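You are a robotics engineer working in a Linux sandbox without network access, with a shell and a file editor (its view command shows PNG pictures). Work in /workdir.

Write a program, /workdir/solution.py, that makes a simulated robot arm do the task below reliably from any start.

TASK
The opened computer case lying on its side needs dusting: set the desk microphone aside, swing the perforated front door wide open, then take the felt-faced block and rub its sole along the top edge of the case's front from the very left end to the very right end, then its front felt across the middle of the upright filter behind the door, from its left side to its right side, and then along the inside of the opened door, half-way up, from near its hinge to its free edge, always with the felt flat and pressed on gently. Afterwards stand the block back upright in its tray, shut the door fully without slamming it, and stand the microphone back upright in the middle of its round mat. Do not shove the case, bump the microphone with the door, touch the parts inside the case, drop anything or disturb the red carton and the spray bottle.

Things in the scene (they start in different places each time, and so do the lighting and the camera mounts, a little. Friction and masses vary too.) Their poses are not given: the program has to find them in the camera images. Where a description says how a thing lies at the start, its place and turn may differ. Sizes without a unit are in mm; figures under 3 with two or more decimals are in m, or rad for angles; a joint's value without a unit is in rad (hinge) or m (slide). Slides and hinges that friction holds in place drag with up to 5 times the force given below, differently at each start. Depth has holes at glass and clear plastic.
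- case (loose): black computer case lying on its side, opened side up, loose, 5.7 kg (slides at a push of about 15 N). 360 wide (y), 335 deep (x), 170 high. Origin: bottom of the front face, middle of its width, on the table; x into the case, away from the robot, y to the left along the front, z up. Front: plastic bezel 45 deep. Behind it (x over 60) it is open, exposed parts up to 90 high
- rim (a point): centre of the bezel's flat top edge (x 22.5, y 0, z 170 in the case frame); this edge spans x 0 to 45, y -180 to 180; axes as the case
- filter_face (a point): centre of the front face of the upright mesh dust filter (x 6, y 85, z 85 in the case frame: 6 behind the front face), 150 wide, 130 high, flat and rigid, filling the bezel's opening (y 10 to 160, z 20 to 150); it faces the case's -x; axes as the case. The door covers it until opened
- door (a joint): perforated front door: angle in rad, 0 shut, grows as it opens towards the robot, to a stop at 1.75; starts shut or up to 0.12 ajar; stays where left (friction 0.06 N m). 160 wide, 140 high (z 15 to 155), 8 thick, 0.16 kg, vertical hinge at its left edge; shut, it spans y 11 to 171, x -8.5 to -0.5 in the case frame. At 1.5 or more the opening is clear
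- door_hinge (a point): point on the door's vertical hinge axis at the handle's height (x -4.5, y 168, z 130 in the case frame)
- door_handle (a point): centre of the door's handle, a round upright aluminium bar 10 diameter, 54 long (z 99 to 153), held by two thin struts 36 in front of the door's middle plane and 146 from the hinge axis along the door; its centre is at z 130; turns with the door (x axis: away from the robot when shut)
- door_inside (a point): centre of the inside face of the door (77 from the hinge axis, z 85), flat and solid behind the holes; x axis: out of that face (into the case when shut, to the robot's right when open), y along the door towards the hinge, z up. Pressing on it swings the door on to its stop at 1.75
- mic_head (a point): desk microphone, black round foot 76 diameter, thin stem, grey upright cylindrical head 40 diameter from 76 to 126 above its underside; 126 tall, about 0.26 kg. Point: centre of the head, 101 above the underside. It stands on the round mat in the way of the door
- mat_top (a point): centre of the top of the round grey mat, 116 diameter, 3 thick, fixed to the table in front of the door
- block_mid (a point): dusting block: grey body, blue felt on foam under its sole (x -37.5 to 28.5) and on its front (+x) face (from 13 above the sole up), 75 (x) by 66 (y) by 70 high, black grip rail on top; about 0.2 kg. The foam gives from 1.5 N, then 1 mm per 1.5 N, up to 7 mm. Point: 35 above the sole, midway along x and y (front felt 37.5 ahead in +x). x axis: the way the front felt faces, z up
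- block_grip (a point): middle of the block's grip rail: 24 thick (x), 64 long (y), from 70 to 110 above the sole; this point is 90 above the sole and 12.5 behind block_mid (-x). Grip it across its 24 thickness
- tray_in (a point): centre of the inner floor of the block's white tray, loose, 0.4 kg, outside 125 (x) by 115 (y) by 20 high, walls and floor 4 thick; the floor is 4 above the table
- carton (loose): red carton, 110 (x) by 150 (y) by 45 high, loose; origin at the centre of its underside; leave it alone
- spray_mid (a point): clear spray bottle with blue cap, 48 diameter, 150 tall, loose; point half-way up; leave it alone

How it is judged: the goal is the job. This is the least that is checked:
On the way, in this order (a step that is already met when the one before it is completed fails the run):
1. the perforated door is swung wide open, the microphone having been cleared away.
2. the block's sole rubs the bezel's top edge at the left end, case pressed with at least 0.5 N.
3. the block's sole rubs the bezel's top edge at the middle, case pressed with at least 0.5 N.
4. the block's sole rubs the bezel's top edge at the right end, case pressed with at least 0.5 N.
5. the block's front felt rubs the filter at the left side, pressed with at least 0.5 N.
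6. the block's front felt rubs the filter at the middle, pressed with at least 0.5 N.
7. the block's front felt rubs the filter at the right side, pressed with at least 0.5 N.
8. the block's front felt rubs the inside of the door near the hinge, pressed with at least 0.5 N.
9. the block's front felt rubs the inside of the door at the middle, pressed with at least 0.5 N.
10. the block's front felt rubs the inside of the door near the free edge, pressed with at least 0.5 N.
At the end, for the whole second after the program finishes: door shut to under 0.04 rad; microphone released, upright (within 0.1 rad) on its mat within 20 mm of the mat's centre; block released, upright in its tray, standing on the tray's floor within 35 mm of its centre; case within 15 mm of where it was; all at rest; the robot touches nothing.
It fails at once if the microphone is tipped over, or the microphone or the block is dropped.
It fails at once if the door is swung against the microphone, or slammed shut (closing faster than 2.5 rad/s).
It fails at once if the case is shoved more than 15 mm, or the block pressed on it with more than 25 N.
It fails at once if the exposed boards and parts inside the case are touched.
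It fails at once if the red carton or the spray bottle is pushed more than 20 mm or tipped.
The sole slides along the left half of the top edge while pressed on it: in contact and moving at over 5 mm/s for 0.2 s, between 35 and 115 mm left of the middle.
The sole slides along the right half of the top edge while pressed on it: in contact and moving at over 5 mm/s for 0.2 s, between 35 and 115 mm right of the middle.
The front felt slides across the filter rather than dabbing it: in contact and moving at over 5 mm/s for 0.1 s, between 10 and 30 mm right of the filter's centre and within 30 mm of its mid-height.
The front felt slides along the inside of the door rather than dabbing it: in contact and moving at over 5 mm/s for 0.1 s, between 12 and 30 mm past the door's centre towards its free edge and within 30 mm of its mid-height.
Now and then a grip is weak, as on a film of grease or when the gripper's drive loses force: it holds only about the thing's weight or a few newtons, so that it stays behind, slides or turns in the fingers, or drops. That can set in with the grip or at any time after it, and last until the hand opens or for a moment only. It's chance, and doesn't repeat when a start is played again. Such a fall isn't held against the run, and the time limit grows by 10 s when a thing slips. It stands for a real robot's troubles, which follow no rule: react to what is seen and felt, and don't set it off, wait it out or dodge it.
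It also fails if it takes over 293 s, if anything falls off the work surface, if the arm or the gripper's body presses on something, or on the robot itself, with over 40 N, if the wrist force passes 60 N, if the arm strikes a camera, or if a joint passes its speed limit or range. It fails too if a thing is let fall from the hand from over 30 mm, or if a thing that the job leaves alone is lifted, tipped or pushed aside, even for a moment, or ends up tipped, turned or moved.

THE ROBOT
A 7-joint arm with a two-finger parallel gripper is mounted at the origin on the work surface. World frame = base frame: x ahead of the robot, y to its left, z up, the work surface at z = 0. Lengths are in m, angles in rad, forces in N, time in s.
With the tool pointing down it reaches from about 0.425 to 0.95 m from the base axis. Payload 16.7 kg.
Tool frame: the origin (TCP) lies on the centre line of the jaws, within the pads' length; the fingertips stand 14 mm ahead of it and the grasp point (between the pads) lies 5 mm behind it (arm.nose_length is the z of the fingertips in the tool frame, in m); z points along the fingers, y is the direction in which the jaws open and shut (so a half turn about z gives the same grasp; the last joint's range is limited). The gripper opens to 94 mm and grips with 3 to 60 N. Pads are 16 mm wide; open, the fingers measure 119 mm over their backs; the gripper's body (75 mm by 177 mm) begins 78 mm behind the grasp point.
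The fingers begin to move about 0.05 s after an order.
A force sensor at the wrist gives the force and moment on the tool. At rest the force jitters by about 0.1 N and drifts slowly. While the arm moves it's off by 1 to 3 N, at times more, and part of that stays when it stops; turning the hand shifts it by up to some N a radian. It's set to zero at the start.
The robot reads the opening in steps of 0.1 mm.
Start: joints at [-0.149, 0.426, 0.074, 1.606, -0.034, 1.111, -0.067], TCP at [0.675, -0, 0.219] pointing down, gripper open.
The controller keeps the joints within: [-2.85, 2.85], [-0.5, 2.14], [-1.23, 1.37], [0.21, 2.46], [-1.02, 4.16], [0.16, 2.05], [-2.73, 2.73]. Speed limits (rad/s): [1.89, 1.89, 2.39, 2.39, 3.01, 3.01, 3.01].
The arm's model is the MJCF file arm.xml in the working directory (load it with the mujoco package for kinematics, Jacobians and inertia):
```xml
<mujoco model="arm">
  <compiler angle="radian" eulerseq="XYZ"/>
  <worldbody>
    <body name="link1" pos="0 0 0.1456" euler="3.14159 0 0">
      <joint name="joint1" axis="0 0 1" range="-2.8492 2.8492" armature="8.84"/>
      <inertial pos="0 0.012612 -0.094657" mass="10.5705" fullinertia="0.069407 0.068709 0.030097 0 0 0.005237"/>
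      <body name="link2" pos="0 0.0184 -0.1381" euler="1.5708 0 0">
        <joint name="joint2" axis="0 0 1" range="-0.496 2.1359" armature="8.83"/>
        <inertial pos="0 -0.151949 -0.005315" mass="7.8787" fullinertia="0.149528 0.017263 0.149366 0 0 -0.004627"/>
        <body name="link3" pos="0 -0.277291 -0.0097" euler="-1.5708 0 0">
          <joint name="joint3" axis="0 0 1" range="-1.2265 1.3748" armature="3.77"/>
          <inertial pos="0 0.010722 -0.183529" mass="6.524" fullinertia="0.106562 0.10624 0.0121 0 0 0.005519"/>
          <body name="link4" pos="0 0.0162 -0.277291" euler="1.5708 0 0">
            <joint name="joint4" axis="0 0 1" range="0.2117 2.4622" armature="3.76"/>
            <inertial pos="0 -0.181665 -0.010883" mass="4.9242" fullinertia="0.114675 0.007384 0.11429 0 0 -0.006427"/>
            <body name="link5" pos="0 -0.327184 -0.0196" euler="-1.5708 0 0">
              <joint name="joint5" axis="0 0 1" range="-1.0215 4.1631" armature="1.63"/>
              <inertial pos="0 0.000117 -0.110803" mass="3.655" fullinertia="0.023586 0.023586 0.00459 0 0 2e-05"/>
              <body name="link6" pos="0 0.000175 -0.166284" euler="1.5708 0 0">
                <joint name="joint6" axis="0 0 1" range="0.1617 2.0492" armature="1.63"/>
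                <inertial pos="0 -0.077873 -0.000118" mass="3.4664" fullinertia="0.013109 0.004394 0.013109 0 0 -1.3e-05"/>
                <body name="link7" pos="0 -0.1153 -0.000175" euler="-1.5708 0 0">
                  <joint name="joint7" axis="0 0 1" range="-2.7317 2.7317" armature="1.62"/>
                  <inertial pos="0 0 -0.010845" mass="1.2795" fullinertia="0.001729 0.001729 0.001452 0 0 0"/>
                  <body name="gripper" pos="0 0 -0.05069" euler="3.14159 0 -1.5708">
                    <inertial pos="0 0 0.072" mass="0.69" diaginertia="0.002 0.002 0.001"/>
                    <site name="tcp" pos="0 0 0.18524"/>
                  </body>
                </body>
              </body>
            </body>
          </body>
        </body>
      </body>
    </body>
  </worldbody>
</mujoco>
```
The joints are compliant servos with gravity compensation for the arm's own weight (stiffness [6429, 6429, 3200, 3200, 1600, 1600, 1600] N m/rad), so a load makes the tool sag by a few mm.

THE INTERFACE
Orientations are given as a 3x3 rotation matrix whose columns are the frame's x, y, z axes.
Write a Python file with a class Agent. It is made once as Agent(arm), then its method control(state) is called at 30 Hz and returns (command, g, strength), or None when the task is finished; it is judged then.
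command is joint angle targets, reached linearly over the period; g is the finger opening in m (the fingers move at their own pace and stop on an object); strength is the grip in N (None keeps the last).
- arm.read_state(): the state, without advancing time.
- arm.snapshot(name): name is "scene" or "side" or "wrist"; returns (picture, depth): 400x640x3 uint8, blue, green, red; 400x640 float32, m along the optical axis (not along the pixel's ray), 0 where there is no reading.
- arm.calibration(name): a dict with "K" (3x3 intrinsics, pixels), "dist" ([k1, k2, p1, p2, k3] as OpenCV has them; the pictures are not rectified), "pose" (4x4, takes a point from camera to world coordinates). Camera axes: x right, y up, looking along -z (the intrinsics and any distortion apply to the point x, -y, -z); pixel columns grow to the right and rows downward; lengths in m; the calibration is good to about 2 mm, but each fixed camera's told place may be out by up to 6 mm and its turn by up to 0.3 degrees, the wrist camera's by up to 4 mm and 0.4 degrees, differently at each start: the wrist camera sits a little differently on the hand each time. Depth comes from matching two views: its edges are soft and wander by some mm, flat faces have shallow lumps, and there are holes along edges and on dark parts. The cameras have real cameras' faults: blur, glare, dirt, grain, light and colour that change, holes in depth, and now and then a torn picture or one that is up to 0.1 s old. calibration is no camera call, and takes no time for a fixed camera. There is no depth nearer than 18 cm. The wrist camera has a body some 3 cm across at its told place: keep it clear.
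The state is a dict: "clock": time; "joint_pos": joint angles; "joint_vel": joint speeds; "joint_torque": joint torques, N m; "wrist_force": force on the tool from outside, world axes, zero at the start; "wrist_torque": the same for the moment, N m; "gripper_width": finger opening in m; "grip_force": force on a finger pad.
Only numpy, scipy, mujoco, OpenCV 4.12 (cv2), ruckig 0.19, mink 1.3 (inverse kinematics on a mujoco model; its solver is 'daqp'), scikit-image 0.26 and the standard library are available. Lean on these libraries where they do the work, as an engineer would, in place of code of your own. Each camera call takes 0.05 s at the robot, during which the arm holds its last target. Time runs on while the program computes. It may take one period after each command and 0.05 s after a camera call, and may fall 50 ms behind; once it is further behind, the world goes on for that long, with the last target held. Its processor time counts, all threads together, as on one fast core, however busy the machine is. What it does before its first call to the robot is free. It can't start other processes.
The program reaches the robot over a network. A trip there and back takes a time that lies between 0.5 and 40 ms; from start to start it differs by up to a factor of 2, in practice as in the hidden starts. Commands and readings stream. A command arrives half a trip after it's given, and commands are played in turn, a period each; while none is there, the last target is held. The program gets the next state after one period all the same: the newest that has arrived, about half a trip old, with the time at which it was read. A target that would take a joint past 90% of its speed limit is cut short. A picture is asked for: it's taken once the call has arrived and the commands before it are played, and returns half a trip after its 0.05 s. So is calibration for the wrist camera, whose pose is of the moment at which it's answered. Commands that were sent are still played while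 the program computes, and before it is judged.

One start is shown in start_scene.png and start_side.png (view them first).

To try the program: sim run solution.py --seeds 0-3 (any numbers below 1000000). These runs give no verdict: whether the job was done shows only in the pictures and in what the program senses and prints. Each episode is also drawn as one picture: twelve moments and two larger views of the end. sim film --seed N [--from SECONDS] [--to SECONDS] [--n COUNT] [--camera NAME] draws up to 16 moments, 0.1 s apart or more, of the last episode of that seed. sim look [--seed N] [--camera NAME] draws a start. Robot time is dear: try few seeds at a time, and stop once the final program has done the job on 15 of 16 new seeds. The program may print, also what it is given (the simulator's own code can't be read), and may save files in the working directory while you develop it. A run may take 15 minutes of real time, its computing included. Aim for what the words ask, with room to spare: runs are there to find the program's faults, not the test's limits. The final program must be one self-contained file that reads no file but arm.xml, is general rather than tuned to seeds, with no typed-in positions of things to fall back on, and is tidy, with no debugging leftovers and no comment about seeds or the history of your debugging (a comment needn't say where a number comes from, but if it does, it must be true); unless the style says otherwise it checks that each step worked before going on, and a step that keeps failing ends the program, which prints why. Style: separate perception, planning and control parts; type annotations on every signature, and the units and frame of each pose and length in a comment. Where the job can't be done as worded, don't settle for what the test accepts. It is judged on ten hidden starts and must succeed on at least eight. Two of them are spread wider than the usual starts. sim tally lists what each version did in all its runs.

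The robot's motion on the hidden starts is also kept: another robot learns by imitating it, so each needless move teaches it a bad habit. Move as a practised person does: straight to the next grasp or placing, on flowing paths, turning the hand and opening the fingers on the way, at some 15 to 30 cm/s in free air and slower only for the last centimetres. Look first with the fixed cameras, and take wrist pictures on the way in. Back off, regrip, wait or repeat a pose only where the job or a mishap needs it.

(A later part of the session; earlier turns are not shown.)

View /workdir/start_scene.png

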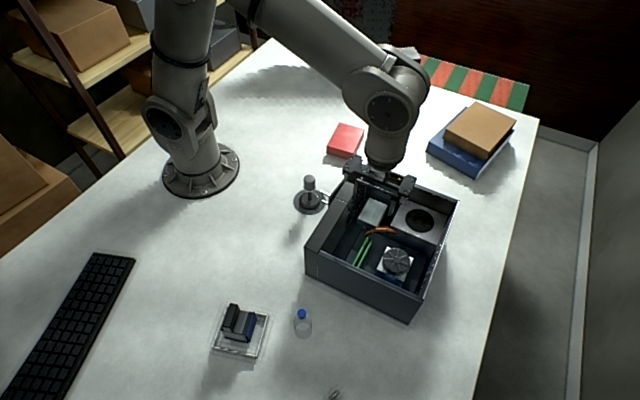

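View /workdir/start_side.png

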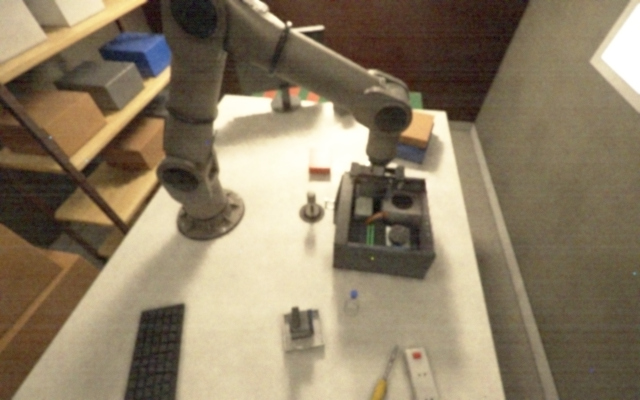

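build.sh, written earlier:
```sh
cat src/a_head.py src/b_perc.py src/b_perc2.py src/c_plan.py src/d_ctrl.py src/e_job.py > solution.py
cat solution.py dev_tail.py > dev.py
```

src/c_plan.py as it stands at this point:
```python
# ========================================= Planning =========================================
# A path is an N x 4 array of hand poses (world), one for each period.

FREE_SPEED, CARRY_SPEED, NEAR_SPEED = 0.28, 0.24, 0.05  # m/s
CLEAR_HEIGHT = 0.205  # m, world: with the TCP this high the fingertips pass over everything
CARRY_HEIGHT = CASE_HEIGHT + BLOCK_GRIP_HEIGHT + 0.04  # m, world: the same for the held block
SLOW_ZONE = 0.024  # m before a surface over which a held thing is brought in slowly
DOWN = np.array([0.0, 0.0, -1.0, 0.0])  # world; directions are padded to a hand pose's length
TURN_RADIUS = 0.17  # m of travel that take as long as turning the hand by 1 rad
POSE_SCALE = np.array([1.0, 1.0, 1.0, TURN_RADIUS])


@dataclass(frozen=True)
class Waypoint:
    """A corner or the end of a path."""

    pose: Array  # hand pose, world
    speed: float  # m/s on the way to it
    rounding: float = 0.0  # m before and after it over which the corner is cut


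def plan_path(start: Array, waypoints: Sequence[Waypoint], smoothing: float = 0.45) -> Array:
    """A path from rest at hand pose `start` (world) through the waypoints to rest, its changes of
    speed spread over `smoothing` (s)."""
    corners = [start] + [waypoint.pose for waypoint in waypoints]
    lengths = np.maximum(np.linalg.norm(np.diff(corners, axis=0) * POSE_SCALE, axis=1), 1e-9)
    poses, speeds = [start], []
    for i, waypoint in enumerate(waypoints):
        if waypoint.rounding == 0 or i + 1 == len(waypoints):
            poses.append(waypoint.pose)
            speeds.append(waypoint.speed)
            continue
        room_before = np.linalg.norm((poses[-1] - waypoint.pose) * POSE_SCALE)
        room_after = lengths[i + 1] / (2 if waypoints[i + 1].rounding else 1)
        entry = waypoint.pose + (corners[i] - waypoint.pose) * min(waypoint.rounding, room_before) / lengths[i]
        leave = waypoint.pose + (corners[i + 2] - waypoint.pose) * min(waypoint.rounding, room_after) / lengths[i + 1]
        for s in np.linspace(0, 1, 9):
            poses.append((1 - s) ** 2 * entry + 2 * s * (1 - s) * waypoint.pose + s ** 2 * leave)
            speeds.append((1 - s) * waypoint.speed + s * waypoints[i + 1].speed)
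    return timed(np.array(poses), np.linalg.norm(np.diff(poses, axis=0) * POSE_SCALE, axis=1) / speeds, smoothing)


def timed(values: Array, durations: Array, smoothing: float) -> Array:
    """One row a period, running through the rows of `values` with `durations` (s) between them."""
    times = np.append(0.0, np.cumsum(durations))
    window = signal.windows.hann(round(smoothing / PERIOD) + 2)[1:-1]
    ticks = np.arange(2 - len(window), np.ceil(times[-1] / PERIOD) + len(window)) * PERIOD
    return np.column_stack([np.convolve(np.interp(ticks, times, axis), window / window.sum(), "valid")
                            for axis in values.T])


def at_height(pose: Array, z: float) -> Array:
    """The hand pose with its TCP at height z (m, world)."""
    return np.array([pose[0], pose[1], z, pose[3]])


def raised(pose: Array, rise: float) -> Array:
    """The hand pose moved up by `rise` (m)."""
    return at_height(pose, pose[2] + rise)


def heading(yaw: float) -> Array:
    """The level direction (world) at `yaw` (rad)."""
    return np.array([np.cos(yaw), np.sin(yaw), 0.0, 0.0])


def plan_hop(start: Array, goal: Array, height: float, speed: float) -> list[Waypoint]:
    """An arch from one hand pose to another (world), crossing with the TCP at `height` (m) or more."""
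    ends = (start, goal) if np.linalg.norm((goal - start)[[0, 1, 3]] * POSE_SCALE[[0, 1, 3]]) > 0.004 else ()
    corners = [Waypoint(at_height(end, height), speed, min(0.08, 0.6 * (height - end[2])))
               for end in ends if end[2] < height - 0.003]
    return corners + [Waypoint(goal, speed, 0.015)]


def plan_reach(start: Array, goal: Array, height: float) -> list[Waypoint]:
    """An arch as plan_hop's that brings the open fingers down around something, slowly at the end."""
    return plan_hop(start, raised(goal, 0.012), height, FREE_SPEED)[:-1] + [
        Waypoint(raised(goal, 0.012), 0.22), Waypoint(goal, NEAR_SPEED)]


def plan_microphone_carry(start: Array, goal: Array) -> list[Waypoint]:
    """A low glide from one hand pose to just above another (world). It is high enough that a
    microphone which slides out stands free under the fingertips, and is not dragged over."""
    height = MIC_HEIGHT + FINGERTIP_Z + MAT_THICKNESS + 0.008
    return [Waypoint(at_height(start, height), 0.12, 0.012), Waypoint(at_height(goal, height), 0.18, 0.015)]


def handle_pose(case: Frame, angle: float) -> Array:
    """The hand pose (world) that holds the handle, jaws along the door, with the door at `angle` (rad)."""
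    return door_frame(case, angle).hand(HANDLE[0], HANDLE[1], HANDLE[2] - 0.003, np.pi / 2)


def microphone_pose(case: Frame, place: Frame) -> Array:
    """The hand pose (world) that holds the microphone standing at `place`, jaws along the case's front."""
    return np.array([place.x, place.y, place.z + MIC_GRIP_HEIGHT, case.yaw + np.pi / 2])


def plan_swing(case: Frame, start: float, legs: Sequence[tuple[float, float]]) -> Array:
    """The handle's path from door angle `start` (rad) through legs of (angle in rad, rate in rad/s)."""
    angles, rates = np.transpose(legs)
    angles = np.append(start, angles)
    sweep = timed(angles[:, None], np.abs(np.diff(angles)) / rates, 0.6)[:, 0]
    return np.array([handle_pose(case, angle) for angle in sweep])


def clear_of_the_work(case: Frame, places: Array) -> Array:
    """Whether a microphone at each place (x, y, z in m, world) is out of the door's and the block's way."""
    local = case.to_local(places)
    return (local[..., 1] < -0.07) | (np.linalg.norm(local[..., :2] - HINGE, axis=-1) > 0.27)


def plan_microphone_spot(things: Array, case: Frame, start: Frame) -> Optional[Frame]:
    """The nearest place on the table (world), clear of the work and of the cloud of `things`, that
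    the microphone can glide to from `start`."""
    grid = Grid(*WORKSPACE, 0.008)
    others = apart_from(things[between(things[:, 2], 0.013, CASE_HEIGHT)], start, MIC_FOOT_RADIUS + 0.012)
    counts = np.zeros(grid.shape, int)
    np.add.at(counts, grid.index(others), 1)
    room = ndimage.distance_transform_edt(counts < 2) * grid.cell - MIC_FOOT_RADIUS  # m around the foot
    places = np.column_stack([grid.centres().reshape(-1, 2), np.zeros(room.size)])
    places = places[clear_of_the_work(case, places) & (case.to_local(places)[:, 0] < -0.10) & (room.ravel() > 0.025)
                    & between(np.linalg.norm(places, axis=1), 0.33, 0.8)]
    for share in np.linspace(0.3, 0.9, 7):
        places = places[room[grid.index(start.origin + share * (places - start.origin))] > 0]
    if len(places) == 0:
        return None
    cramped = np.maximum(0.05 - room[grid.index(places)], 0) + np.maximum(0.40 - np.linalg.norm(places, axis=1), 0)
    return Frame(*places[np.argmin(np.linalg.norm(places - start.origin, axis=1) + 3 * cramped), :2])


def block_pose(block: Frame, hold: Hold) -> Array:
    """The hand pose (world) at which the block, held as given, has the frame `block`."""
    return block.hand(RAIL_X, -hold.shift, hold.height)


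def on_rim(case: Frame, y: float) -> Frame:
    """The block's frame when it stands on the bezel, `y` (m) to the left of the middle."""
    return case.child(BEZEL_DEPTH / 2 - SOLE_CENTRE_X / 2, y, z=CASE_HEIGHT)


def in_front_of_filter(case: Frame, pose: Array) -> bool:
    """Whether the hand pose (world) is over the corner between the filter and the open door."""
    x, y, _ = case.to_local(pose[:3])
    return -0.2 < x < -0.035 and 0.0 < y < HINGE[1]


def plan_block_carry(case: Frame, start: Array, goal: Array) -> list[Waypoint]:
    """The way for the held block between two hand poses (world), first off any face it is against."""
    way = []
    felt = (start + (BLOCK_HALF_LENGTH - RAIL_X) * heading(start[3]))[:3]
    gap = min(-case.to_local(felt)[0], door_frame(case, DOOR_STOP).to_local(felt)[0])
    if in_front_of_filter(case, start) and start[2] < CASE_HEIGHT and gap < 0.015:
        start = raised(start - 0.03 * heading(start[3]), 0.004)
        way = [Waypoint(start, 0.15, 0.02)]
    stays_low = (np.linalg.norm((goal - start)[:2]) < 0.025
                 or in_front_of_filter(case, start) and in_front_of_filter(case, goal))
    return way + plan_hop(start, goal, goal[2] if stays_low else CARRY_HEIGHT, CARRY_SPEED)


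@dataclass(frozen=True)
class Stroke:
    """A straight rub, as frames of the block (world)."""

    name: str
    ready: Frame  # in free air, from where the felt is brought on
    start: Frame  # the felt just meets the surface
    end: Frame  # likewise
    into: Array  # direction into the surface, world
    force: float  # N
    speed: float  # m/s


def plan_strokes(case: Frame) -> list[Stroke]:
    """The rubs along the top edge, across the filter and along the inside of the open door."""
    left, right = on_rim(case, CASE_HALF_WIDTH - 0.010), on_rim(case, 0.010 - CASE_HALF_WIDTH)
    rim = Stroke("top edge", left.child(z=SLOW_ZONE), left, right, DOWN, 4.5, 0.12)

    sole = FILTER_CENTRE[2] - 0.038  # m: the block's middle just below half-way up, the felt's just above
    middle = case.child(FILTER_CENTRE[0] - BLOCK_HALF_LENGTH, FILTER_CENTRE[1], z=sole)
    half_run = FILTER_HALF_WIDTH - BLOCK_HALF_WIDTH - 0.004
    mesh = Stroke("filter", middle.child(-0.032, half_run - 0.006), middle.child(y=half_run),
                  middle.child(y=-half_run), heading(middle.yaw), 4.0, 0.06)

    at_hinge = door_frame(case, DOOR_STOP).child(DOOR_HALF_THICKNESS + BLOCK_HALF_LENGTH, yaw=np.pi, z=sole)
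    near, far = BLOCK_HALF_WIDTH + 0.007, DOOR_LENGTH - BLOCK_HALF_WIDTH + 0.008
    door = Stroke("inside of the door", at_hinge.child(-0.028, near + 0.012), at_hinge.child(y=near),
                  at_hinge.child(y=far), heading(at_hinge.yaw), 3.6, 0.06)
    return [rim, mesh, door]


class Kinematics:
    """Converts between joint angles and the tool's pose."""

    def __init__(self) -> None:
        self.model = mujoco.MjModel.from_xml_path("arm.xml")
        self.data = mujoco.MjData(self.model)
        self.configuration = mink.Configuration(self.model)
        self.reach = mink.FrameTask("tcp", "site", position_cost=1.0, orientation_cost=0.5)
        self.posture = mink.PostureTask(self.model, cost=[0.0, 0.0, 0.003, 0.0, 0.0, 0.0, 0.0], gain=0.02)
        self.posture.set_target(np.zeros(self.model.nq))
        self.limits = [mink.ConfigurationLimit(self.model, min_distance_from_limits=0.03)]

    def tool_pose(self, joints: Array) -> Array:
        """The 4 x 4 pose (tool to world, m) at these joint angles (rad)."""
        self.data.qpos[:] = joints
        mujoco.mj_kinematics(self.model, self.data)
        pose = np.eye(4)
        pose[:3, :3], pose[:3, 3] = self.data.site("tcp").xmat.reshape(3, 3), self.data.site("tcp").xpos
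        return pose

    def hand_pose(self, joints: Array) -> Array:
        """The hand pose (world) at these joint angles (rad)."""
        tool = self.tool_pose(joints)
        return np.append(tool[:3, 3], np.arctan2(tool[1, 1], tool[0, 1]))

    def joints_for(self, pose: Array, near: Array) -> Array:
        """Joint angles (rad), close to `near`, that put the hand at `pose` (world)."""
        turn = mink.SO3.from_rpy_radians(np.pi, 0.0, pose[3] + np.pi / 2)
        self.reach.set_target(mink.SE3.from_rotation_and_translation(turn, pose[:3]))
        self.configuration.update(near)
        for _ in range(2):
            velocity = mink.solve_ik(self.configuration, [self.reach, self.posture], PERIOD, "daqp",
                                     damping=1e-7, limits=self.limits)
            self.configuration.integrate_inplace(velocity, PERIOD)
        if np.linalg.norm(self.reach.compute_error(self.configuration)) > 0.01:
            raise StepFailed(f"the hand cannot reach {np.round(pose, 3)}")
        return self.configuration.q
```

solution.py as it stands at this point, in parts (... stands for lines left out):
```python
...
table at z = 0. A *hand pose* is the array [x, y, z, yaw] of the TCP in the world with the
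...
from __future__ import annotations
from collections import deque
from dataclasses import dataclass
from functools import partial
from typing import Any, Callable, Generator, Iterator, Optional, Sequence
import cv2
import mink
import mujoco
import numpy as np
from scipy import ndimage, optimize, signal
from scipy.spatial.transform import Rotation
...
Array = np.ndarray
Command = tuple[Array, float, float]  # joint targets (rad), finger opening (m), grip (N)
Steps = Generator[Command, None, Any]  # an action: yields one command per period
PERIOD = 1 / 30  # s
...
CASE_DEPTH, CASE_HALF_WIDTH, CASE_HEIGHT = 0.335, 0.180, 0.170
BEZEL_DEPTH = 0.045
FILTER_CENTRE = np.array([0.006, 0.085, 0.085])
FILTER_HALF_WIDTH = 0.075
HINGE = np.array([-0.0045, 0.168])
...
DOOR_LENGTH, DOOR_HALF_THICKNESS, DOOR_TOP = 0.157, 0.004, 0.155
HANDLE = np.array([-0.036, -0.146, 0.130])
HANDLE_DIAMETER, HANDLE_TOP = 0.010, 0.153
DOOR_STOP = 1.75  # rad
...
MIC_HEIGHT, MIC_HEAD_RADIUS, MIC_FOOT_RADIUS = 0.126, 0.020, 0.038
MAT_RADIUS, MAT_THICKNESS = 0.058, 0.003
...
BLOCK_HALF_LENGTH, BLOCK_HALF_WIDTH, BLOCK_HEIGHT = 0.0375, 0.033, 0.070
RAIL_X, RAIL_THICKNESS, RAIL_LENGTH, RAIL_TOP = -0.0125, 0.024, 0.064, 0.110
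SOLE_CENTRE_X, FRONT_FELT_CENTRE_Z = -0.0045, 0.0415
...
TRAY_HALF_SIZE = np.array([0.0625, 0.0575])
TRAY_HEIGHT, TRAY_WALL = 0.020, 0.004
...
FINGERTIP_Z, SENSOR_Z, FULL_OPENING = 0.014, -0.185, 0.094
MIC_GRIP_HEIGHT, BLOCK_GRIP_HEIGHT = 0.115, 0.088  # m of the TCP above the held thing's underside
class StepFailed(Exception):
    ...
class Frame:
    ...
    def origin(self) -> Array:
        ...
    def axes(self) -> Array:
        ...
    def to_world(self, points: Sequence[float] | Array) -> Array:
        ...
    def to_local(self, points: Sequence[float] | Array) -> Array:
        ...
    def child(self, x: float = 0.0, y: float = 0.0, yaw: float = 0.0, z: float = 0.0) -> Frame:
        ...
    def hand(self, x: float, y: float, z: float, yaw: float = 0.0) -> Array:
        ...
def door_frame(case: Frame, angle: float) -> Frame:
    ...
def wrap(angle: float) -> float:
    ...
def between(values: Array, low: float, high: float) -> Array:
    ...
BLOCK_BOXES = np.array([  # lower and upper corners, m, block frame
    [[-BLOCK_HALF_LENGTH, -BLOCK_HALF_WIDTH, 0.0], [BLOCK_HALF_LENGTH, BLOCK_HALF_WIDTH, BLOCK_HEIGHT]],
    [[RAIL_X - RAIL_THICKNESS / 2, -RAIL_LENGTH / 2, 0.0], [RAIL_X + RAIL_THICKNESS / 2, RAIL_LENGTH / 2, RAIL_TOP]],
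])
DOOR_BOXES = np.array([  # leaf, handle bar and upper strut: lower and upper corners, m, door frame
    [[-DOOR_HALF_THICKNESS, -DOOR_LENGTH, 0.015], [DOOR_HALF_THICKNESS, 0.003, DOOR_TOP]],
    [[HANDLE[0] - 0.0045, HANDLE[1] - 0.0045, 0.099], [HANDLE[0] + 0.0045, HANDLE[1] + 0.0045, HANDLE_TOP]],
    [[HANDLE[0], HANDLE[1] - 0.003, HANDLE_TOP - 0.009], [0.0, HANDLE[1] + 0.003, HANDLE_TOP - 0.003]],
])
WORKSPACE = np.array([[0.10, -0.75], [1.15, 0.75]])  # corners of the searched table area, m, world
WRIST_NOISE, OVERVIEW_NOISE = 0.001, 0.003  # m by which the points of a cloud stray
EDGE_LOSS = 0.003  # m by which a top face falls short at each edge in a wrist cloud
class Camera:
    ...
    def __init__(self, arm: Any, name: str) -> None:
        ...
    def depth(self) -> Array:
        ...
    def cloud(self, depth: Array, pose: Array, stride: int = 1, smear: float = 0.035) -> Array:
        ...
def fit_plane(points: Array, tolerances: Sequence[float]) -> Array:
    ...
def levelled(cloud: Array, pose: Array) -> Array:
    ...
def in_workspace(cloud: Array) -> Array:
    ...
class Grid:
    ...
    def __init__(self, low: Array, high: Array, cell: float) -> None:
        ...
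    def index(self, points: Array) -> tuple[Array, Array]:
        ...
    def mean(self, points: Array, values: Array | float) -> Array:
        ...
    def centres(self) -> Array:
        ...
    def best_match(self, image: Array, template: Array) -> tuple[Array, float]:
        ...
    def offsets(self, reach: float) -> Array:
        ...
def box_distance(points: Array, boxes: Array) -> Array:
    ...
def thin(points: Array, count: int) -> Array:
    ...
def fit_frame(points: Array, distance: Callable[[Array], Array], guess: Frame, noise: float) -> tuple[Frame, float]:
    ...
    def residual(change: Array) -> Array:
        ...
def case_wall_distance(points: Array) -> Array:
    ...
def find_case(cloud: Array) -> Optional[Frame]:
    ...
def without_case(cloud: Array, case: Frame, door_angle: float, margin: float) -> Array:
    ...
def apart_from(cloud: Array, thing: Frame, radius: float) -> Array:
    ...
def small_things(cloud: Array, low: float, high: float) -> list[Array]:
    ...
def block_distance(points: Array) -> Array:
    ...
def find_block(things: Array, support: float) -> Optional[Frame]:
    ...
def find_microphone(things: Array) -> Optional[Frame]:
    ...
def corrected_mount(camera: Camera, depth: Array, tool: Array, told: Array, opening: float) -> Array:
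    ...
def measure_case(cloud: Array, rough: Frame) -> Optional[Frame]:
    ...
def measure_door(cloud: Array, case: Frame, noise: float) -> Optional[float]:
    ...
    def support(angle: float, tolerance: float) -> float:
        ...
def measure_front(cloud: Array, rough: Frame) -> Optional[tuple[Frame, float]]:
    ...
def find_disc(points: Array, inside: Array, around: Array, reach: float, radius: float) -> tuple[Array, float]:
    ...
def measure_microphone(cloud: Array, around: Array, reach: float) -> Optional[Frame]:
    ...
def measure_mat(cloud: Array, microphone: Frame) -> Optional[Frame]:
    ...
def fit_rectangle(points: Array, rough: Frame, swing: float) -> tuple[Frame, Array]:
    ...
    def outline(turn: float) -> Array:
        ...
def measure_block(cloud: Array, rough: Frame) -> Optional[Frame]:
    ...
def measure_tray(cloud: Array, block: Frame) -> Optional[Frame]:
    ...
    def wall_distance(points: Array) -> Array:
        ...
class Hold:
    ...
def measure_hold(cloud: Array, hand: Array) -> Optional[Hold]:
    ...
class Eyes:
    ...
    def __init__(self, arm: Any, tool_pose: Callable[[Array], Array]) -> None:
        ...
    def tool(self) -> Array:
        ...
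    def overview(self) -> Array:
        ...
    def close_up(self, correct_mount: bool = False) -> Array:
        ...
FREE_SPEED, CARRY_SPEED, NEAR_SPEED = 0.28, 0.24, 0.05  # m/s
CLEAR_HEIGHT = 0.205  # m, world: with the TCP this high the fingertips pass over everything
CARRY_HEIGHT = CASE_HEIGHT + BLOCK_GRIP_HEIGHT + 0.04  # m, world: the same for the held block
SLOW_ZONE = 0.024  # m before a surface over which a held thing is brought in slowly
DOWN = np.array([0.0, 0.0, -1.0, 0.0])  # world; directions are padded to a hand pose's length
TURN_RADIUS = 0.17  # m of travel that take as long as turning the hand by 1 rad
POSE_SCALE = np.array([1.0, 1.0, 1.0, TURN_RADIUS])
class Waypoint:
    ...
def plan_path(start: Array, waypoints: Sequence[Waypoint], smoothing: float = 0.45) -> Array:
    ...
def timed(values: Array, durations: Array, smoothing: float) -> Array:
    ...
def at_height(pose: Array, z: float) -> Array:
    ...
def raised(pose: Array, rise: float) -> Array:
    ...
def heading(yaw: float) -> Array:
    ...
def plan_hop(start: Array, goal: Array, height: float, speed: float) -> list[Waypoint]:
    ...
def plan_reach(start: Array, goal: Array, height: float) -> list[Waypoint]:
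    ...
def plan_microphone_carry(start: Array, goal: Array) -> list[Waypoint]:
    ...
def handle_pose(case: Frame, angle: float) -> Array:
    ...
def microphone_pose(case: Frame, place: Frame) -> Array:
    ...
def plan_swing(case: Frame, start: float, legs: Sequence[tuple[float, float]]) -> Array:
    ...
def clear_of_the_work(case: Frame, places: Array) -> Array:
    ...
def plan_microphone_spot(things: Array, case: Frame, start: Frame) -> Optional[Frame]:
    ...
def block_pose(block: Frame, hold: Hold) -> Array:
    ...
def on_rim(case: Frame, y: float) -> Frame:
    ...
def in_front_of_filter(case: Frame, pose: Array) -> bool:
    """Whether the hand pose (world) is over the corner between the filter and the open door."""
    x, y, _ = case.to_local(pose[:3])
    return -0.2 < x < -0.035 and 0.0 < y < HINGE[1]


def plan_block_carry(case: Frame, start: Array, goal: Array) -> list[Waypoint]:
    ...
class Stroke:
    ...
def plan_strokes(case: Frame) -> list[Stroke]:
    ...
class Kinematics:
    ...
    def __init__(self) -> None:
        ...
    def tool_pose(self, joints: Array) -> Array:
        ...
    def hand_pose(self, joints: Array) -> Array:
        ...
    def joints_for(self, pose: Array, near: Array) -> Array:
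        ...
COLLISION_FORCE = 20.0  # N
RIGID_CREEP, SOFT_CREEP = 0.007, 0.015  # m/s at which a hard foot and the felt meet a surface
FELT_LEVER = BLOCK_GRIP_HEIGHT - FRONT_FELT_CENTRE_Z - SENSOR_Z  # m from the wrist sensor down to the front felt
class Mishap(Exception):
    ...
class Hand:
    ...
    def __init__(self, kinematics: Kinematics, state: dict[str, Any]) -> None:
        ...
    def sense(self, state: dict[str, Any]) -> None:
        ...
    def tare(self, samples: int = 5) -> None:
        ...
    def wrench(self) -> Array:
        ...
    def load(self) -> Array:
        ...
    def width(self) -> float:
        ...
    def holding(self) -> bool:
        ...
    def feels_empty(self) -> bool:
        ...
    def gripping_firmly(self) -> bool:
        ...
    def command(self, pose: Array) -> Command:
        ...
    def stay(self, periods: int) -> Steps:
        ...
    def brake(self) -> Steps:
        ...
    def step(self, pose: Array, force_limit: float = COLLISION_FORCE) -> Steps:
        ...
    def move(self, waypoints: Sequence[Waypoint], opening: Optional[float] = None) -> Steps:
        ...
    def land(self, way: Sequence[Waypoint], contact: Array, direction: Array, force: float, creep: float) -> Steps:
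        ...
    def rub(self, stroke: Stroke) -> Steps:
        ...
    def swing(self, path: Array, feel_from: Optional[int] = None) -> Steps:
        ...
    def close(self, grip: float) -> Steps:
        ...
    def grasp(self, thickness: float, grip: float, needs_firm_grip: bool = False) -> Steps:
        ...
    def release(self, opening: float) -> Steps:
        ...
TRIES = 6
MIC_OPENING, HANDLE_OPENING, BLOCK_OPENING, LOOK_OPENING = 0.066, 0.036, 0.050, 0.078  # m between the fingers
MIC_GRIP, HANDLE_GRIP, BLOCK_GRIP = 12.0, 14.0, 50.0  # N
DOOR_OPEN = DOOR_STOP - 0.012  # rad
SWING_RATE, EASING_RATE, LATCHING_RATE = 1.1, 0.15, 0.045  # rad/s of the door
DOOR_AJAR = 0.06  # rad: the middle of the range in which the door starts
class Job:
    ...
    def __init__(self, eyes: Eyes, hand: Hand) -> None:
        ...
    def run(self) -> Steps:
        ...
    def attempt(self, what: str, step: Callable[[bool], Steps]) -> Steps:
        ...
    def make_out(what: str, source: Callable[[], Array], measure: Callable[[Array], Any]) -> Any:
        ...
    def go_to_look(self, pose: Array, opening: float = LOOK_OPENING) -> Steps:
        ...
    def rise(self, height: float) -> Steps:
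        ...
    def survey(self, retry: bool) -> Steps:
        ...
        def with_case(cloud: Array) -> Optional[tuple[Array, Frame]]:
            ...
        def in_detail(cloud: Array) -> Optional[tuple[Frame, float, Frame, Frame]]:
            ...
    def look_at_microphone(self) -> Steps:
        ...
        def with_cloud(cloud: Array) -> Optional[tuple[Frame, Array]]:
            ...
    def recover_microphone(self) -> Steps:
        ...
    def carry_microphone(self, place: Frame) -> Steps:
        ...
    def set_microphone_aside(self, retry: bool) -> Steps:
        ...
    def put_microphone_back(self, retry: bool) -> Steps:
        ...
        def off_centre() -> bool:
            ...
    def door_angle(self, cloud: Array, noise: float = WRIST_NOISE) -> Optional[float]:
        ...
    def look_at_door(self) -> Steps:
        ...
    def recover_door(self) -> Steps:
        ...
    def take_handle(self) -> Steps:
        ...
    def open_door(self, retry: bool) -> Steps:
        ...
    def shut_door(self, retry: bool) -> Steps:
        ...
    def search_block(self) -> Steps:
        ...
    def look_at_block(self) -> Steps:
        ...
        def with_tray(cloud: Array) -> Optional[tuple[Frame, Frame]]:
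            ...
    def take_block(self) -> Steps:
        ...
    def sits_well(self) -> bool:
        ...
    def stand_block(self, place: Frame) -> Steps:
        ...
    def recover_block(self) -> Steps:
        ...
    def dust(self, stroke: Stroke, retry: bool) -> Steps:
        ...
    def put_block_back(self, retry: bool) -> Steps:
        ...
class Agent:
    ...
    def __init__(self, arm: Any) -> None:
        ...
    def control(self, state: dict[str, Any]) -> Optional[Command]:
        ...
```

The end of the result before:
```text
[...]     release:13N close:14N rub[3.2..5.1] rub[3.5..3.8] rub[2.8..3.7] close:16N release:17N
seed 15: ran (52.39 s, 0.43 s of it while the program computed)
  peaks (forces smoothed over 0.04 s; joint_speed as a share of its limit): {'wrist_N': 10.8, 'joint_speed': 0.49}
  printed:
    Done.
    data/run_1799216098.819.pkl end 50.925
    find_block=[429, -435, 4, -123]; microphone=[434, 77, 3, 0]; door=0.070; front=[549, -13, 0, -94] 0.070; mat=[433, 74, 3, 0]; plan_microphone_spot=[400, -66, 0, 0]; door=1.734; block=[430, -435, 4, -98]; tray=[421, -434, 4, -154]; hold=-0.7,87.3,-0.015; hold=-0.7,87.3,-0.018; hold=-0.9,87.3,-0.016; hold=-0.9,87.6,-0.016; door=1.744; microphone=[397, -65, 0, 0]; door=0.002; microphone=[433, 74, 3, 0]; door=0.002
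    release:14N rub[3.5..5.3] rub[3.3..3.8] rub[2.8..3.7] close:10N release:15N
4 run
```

```bash
cd /workdir; cat > t6.py <<'E'
from solution import *
import pickle,viz
d=pickle.load(open('data/run_1799216098.872.pkl','rb'));k=Kinematics()
class A:
    def calibration(s,n): return d['cal'][n]
    def snapshot(s,n): return [x for x in d['snaps'] if x[0]==n][0][1]
    def read_state(s): return d['log'][0][0]
e=Eyes(A(),k.tool_pose);P=e.overview();c=find_case(P);T=without_case(P,c,.06,.02);T=T[between(T[:,2],.013,.17)]
im=viz.top(T,.1,.7,-.3,.6,.001);cv2.imwrite('m.png',cv2.dilate(im,np.ones((2,2))));L=c.to_local(T);print(c,L[(L[:,0]>-.2)&(L[:,0]<0)&(abs(L[:,1]+.05)<.07)].round(3)[:30])
E
python t6.py
```

View /workdir/m.png

```text
Frame(x=np.float64(0.5046339821342862), y=np.float64(0.1006982134762611), yaw=np.float64(-0.03999999999999937), z=np.float64(0.0)) [[-0.067  0.002  0.015]
 [-0.065 -0.008  0.016]
 [-0.065 -0.016  0.019]
 [-0.064 -0.07   0.024]
 [-0.068 -0.071  0.016]
 [-0.052 -0.107  0.03 ]
 [-0.055 -0.103  0.016]
 [-0.035 -0.031  0.018]
 [-0.033 -0.043  0.027]
 [-0.037 -0.046  0.015]
 [-0.036 -0.054  0.02 ]
 [-0.036 -0.055  0.014]
 [-0.033 -0.072  0.015]
 [-0.032 -0.076  0.013]]
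```

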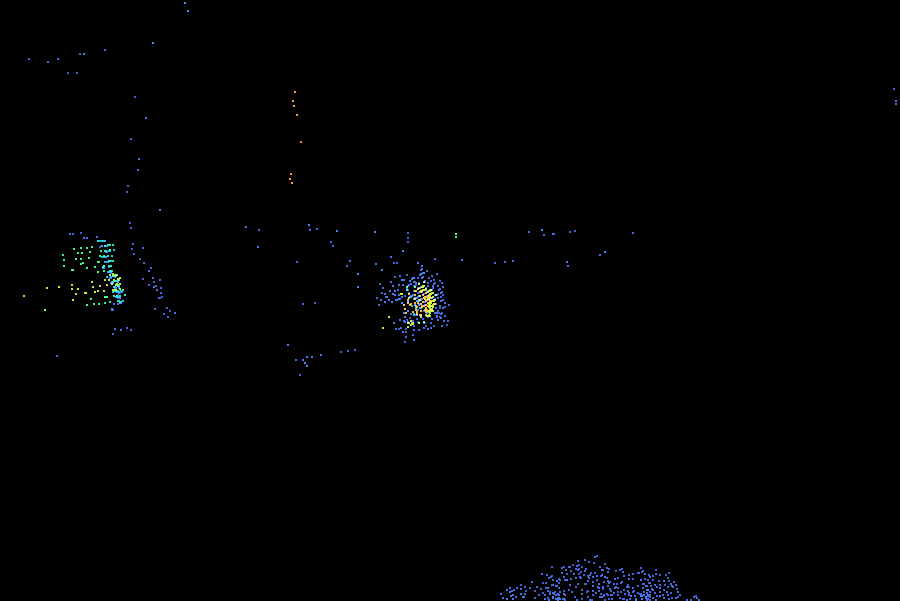

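```bash
cd /workdir; python - <<'E'
s=open('src/c_plan.py').read()
a='''    room = ndimage.distance_transform_edt(counts < 2) * grid.cell - MIC_FOOT_RADIUS  # m around the foot
    places = np.column_stack([grid.centres().reshape(-1, 2), np.zeros(room.size)])
    places = places[clear_of_the_work(case, places) & (case.to_local(places)[:, 0] < -0.10) & (room.ravel() > 0.025)
                    & between(np.linalg.norm(places, axis=1), 0.33, 0.8)]
'''
b='''    taken = (counts > 0) & (ndimage.convolve(counts, np.ones((3, 3), int)) >= 8)  # lone points are noise
    room = ndimage.distance_transform_edt(~taken) * grid.cell - MIC_FOOT_RADIUS  # m around the foot
    places = np.column_stack([grid.centres().reshape(-1, 2), np.zeros(room.size)])
    local = case.to_local(places)
    places = places[clear_of_the_work(case, places) & (local[:, 0] < -0.10) & (local[:, 1] < FILTER_CENTRE[1])
                    & (room.ravel() > 0.025) & between(np.linalg.norm(places, axis=1), 0.33, 0.8)]
'''
assert a in s;open('src/c_plan.py','w').write(s.replace(a,b))
E
sh build.sh; cat > t7.py <<'E'
from solution import *
import pickle,glob
k=Kinematics()
class A:
    def __init__(s,d): s.d=d
    def calibration(s,n): return s.d[n+'_cal']
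    def snapshot(s,n): return s.d[n][0]
    def read_state(s): return s.d['state']
for f in sorted(glob.glob('data/cap*')):
    e=Eyes(A(pickle.load(open(f,'rb'))),k.tool_pose);P=e.overview();c=find_case(P);T=without_case(P,c,.06,.02);m=find_microphone(T);b=find_block(T,.004);s=plan_microphone_spot(T,c,m)
    Q=apart_from(T[between(T[:,2],.016,.17)],m,.07);d=np.sort(np.linalg.norm(Q[:,:2]-s.origin[:2],axis=1))
    print((c.to_local(s.origin)[:2]*1000).round(),'r',round(np.hypot(s.x,s.y),2),'10th nearest pt',round(d[10],3),'block',round(np.linalg.norm(b.origin-s.origin),2))
E
OMP_NUM_THREADS=1 python t7.py
```

```text
[-191.  -29.] r 0.4 10th nearest pt 0.174 block 0.53
[-192.  -27.] r 0.42 10th nearest pt 0.195 block 0.36
[-115.  -71.] r 0.42 10th nearest pt 0.213 block 0.51
[-160.  -56.] r 0.4 10th nearest pt 0.192 block 0.28
[-200.  -23.] r 0.41 10th nearest pt 0.174 block 0.45
[-218.    1.] r 0.4 10th nearest pt 0.216 block 0.37
[-102.  -75.] r 0.44 10th nearest pt 0.209 block 0.43
[-192.  -30.] r 0.4 10th nearest pt 0.186 block 0.51
[-188.  -36.] r 0.4 10th nearest pt 0.19 block 0.34
[-183.  -36.] r 0.41 10th nearest pt 0.186 block 0.26
[-174.  -43.] r 0.41 10th nearest pt 0.132 block 0.17
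[-124.  -76.] r 0.41 10th nearest pt 0.205 block 0.38
[-102.  -75.] r 0.4 10th nearest pt 0.218 block 0.49
[-183.  -38.] r 0.41 10th nearest pt 0.163 block 0.51
[-127.  -73.] r 0.42 10th nearest pt 0.217 block 0.3
[-108.  -70.] r 0.44 10th nearest pt 0.142 block 0.35
[-168.  -48.] r 0.4 10th nearest pt 0.157 block 0.5
[-145.  -64.] r 0.41 10th nearest pt 0.213 block 0.34
[-166.  -51.] r 0.4 10th nearest pt 0.193 block 0.33
[-191.  -29.] r 0.41 10th nearest pt 0.221 block 0.57
[-201.  -24.] r 0.4 10th nearest pt 0.203 block 0.37
[-145.  -64.] r 0.41 10th nearest pt 0.155 block 0.41
[-102.  -75.] r 0.42 10th nearest pt 0.21 block 0.51
[-183.  -36.] r 0.42 10th nearest pt 0.197 block 0.31
```

```bash
cd /workdir; sed -i 's/return -0.2 < x < -0.035 and/return -0.2 < x < -0.02 and/' src/c_plan.py; sh build.sh; md5sum solution.py; sim run solution.py --seeds 1000-1007
```

```text
b8511964f1aba6b8c7c9ba373b534958  solution.py
seed 1000: ran (46.08 s, 0.3 s of it while the program computed)
  peaks (forces smoothed over 0.04 s; joint_speed as a share of its limit): {'wrist_N': 9.71, 'joint_speed': 0.48}
  printed:
    Done.
seed 1001: ran (50.87 s, 0.27 s of it while the program computed)
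  peaks (forces smoothed over 0.04 s; joint_speed as a share of its limit): {'wrist_N': 12.17, 'joint_speed': 0.49}
  printed:
    Done.
seed 1002: ran (50.42 s, 0.31 s of it while the program computed)
  peaks (forces smoothed over 0.04 s; joint_speed as a share of its limit): {'wrist_N': 7.49, 'joint_speed': 0.49}
  printed:
    Done.
seed 1003: ran (52.57 s, 0.28 s of it while the program computed)
  peaks (forces smoothed over 0.04 s; joint_speed as a share of its limit): {'wrist_N': 11.57, 'joint_speed': 0.5}
  printed:
    Done.
seed 1004: ran (59.29 s, 0.23 s of it while the program computed)
  peaks (forces smoothed over 0.04 s; joint_speed as a share of its limit): {'wrist_N': 7.32, 'joint_speed': 0.5}
  printed:
    At 18.2 s, trying to dust the top edge: the grip went weak.
    At 22.9 s, trying to dust the top edge: the grip went weak.
    Done.
seed 1005: ran (45.81 s, 0.29 s of it while the program computed)
  peaks (forces smoothed over 0.04 s; joint_speed as a share of its limit): {'wrist_N': 10.48, 'joint_speed': 0.5}
  printed:
    Done.
seed 1006: ran (47.93 s, 0.28 s of it while the program computed)
  peaks (forces smoothed over 0.04 s; joint_speed as a share of its limit): {'wrist_N': 10.4, 'joint_speed': 0.51}
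  printed:
    Done.
seed 1007: ran (51.76 s, 0.31 s of it while the program computed)
  peaks (forces smoothed over 0.04 s; joint_speed as a share of its limit): {'wrist_N': 10.69, 'joint_speed': 0.49}
  printed:
    Done.
seed 1000 drawn, picture: /workdir/pics/film_62_1000.png
seed 1001 drawn, picture: /workdir/pics/film_62_1001.png
seed 1002 drawn, picture: /workdir/pics/film_62_1002.png
seed 1003 drawn, picture: /workdir/pics/film_62_1003.png
seed 1004 drawn, picture: /workdir/pics/film_62_1004.png
seed 1005 drawn, picture: /workdir/pics/film_62_1005.png
seed 1006 drawn, picture: /workdir/pics/film_62_1006.png
seed 1007 drawn, picture: /workdir/pics/film_62_1007.png
8 run
```

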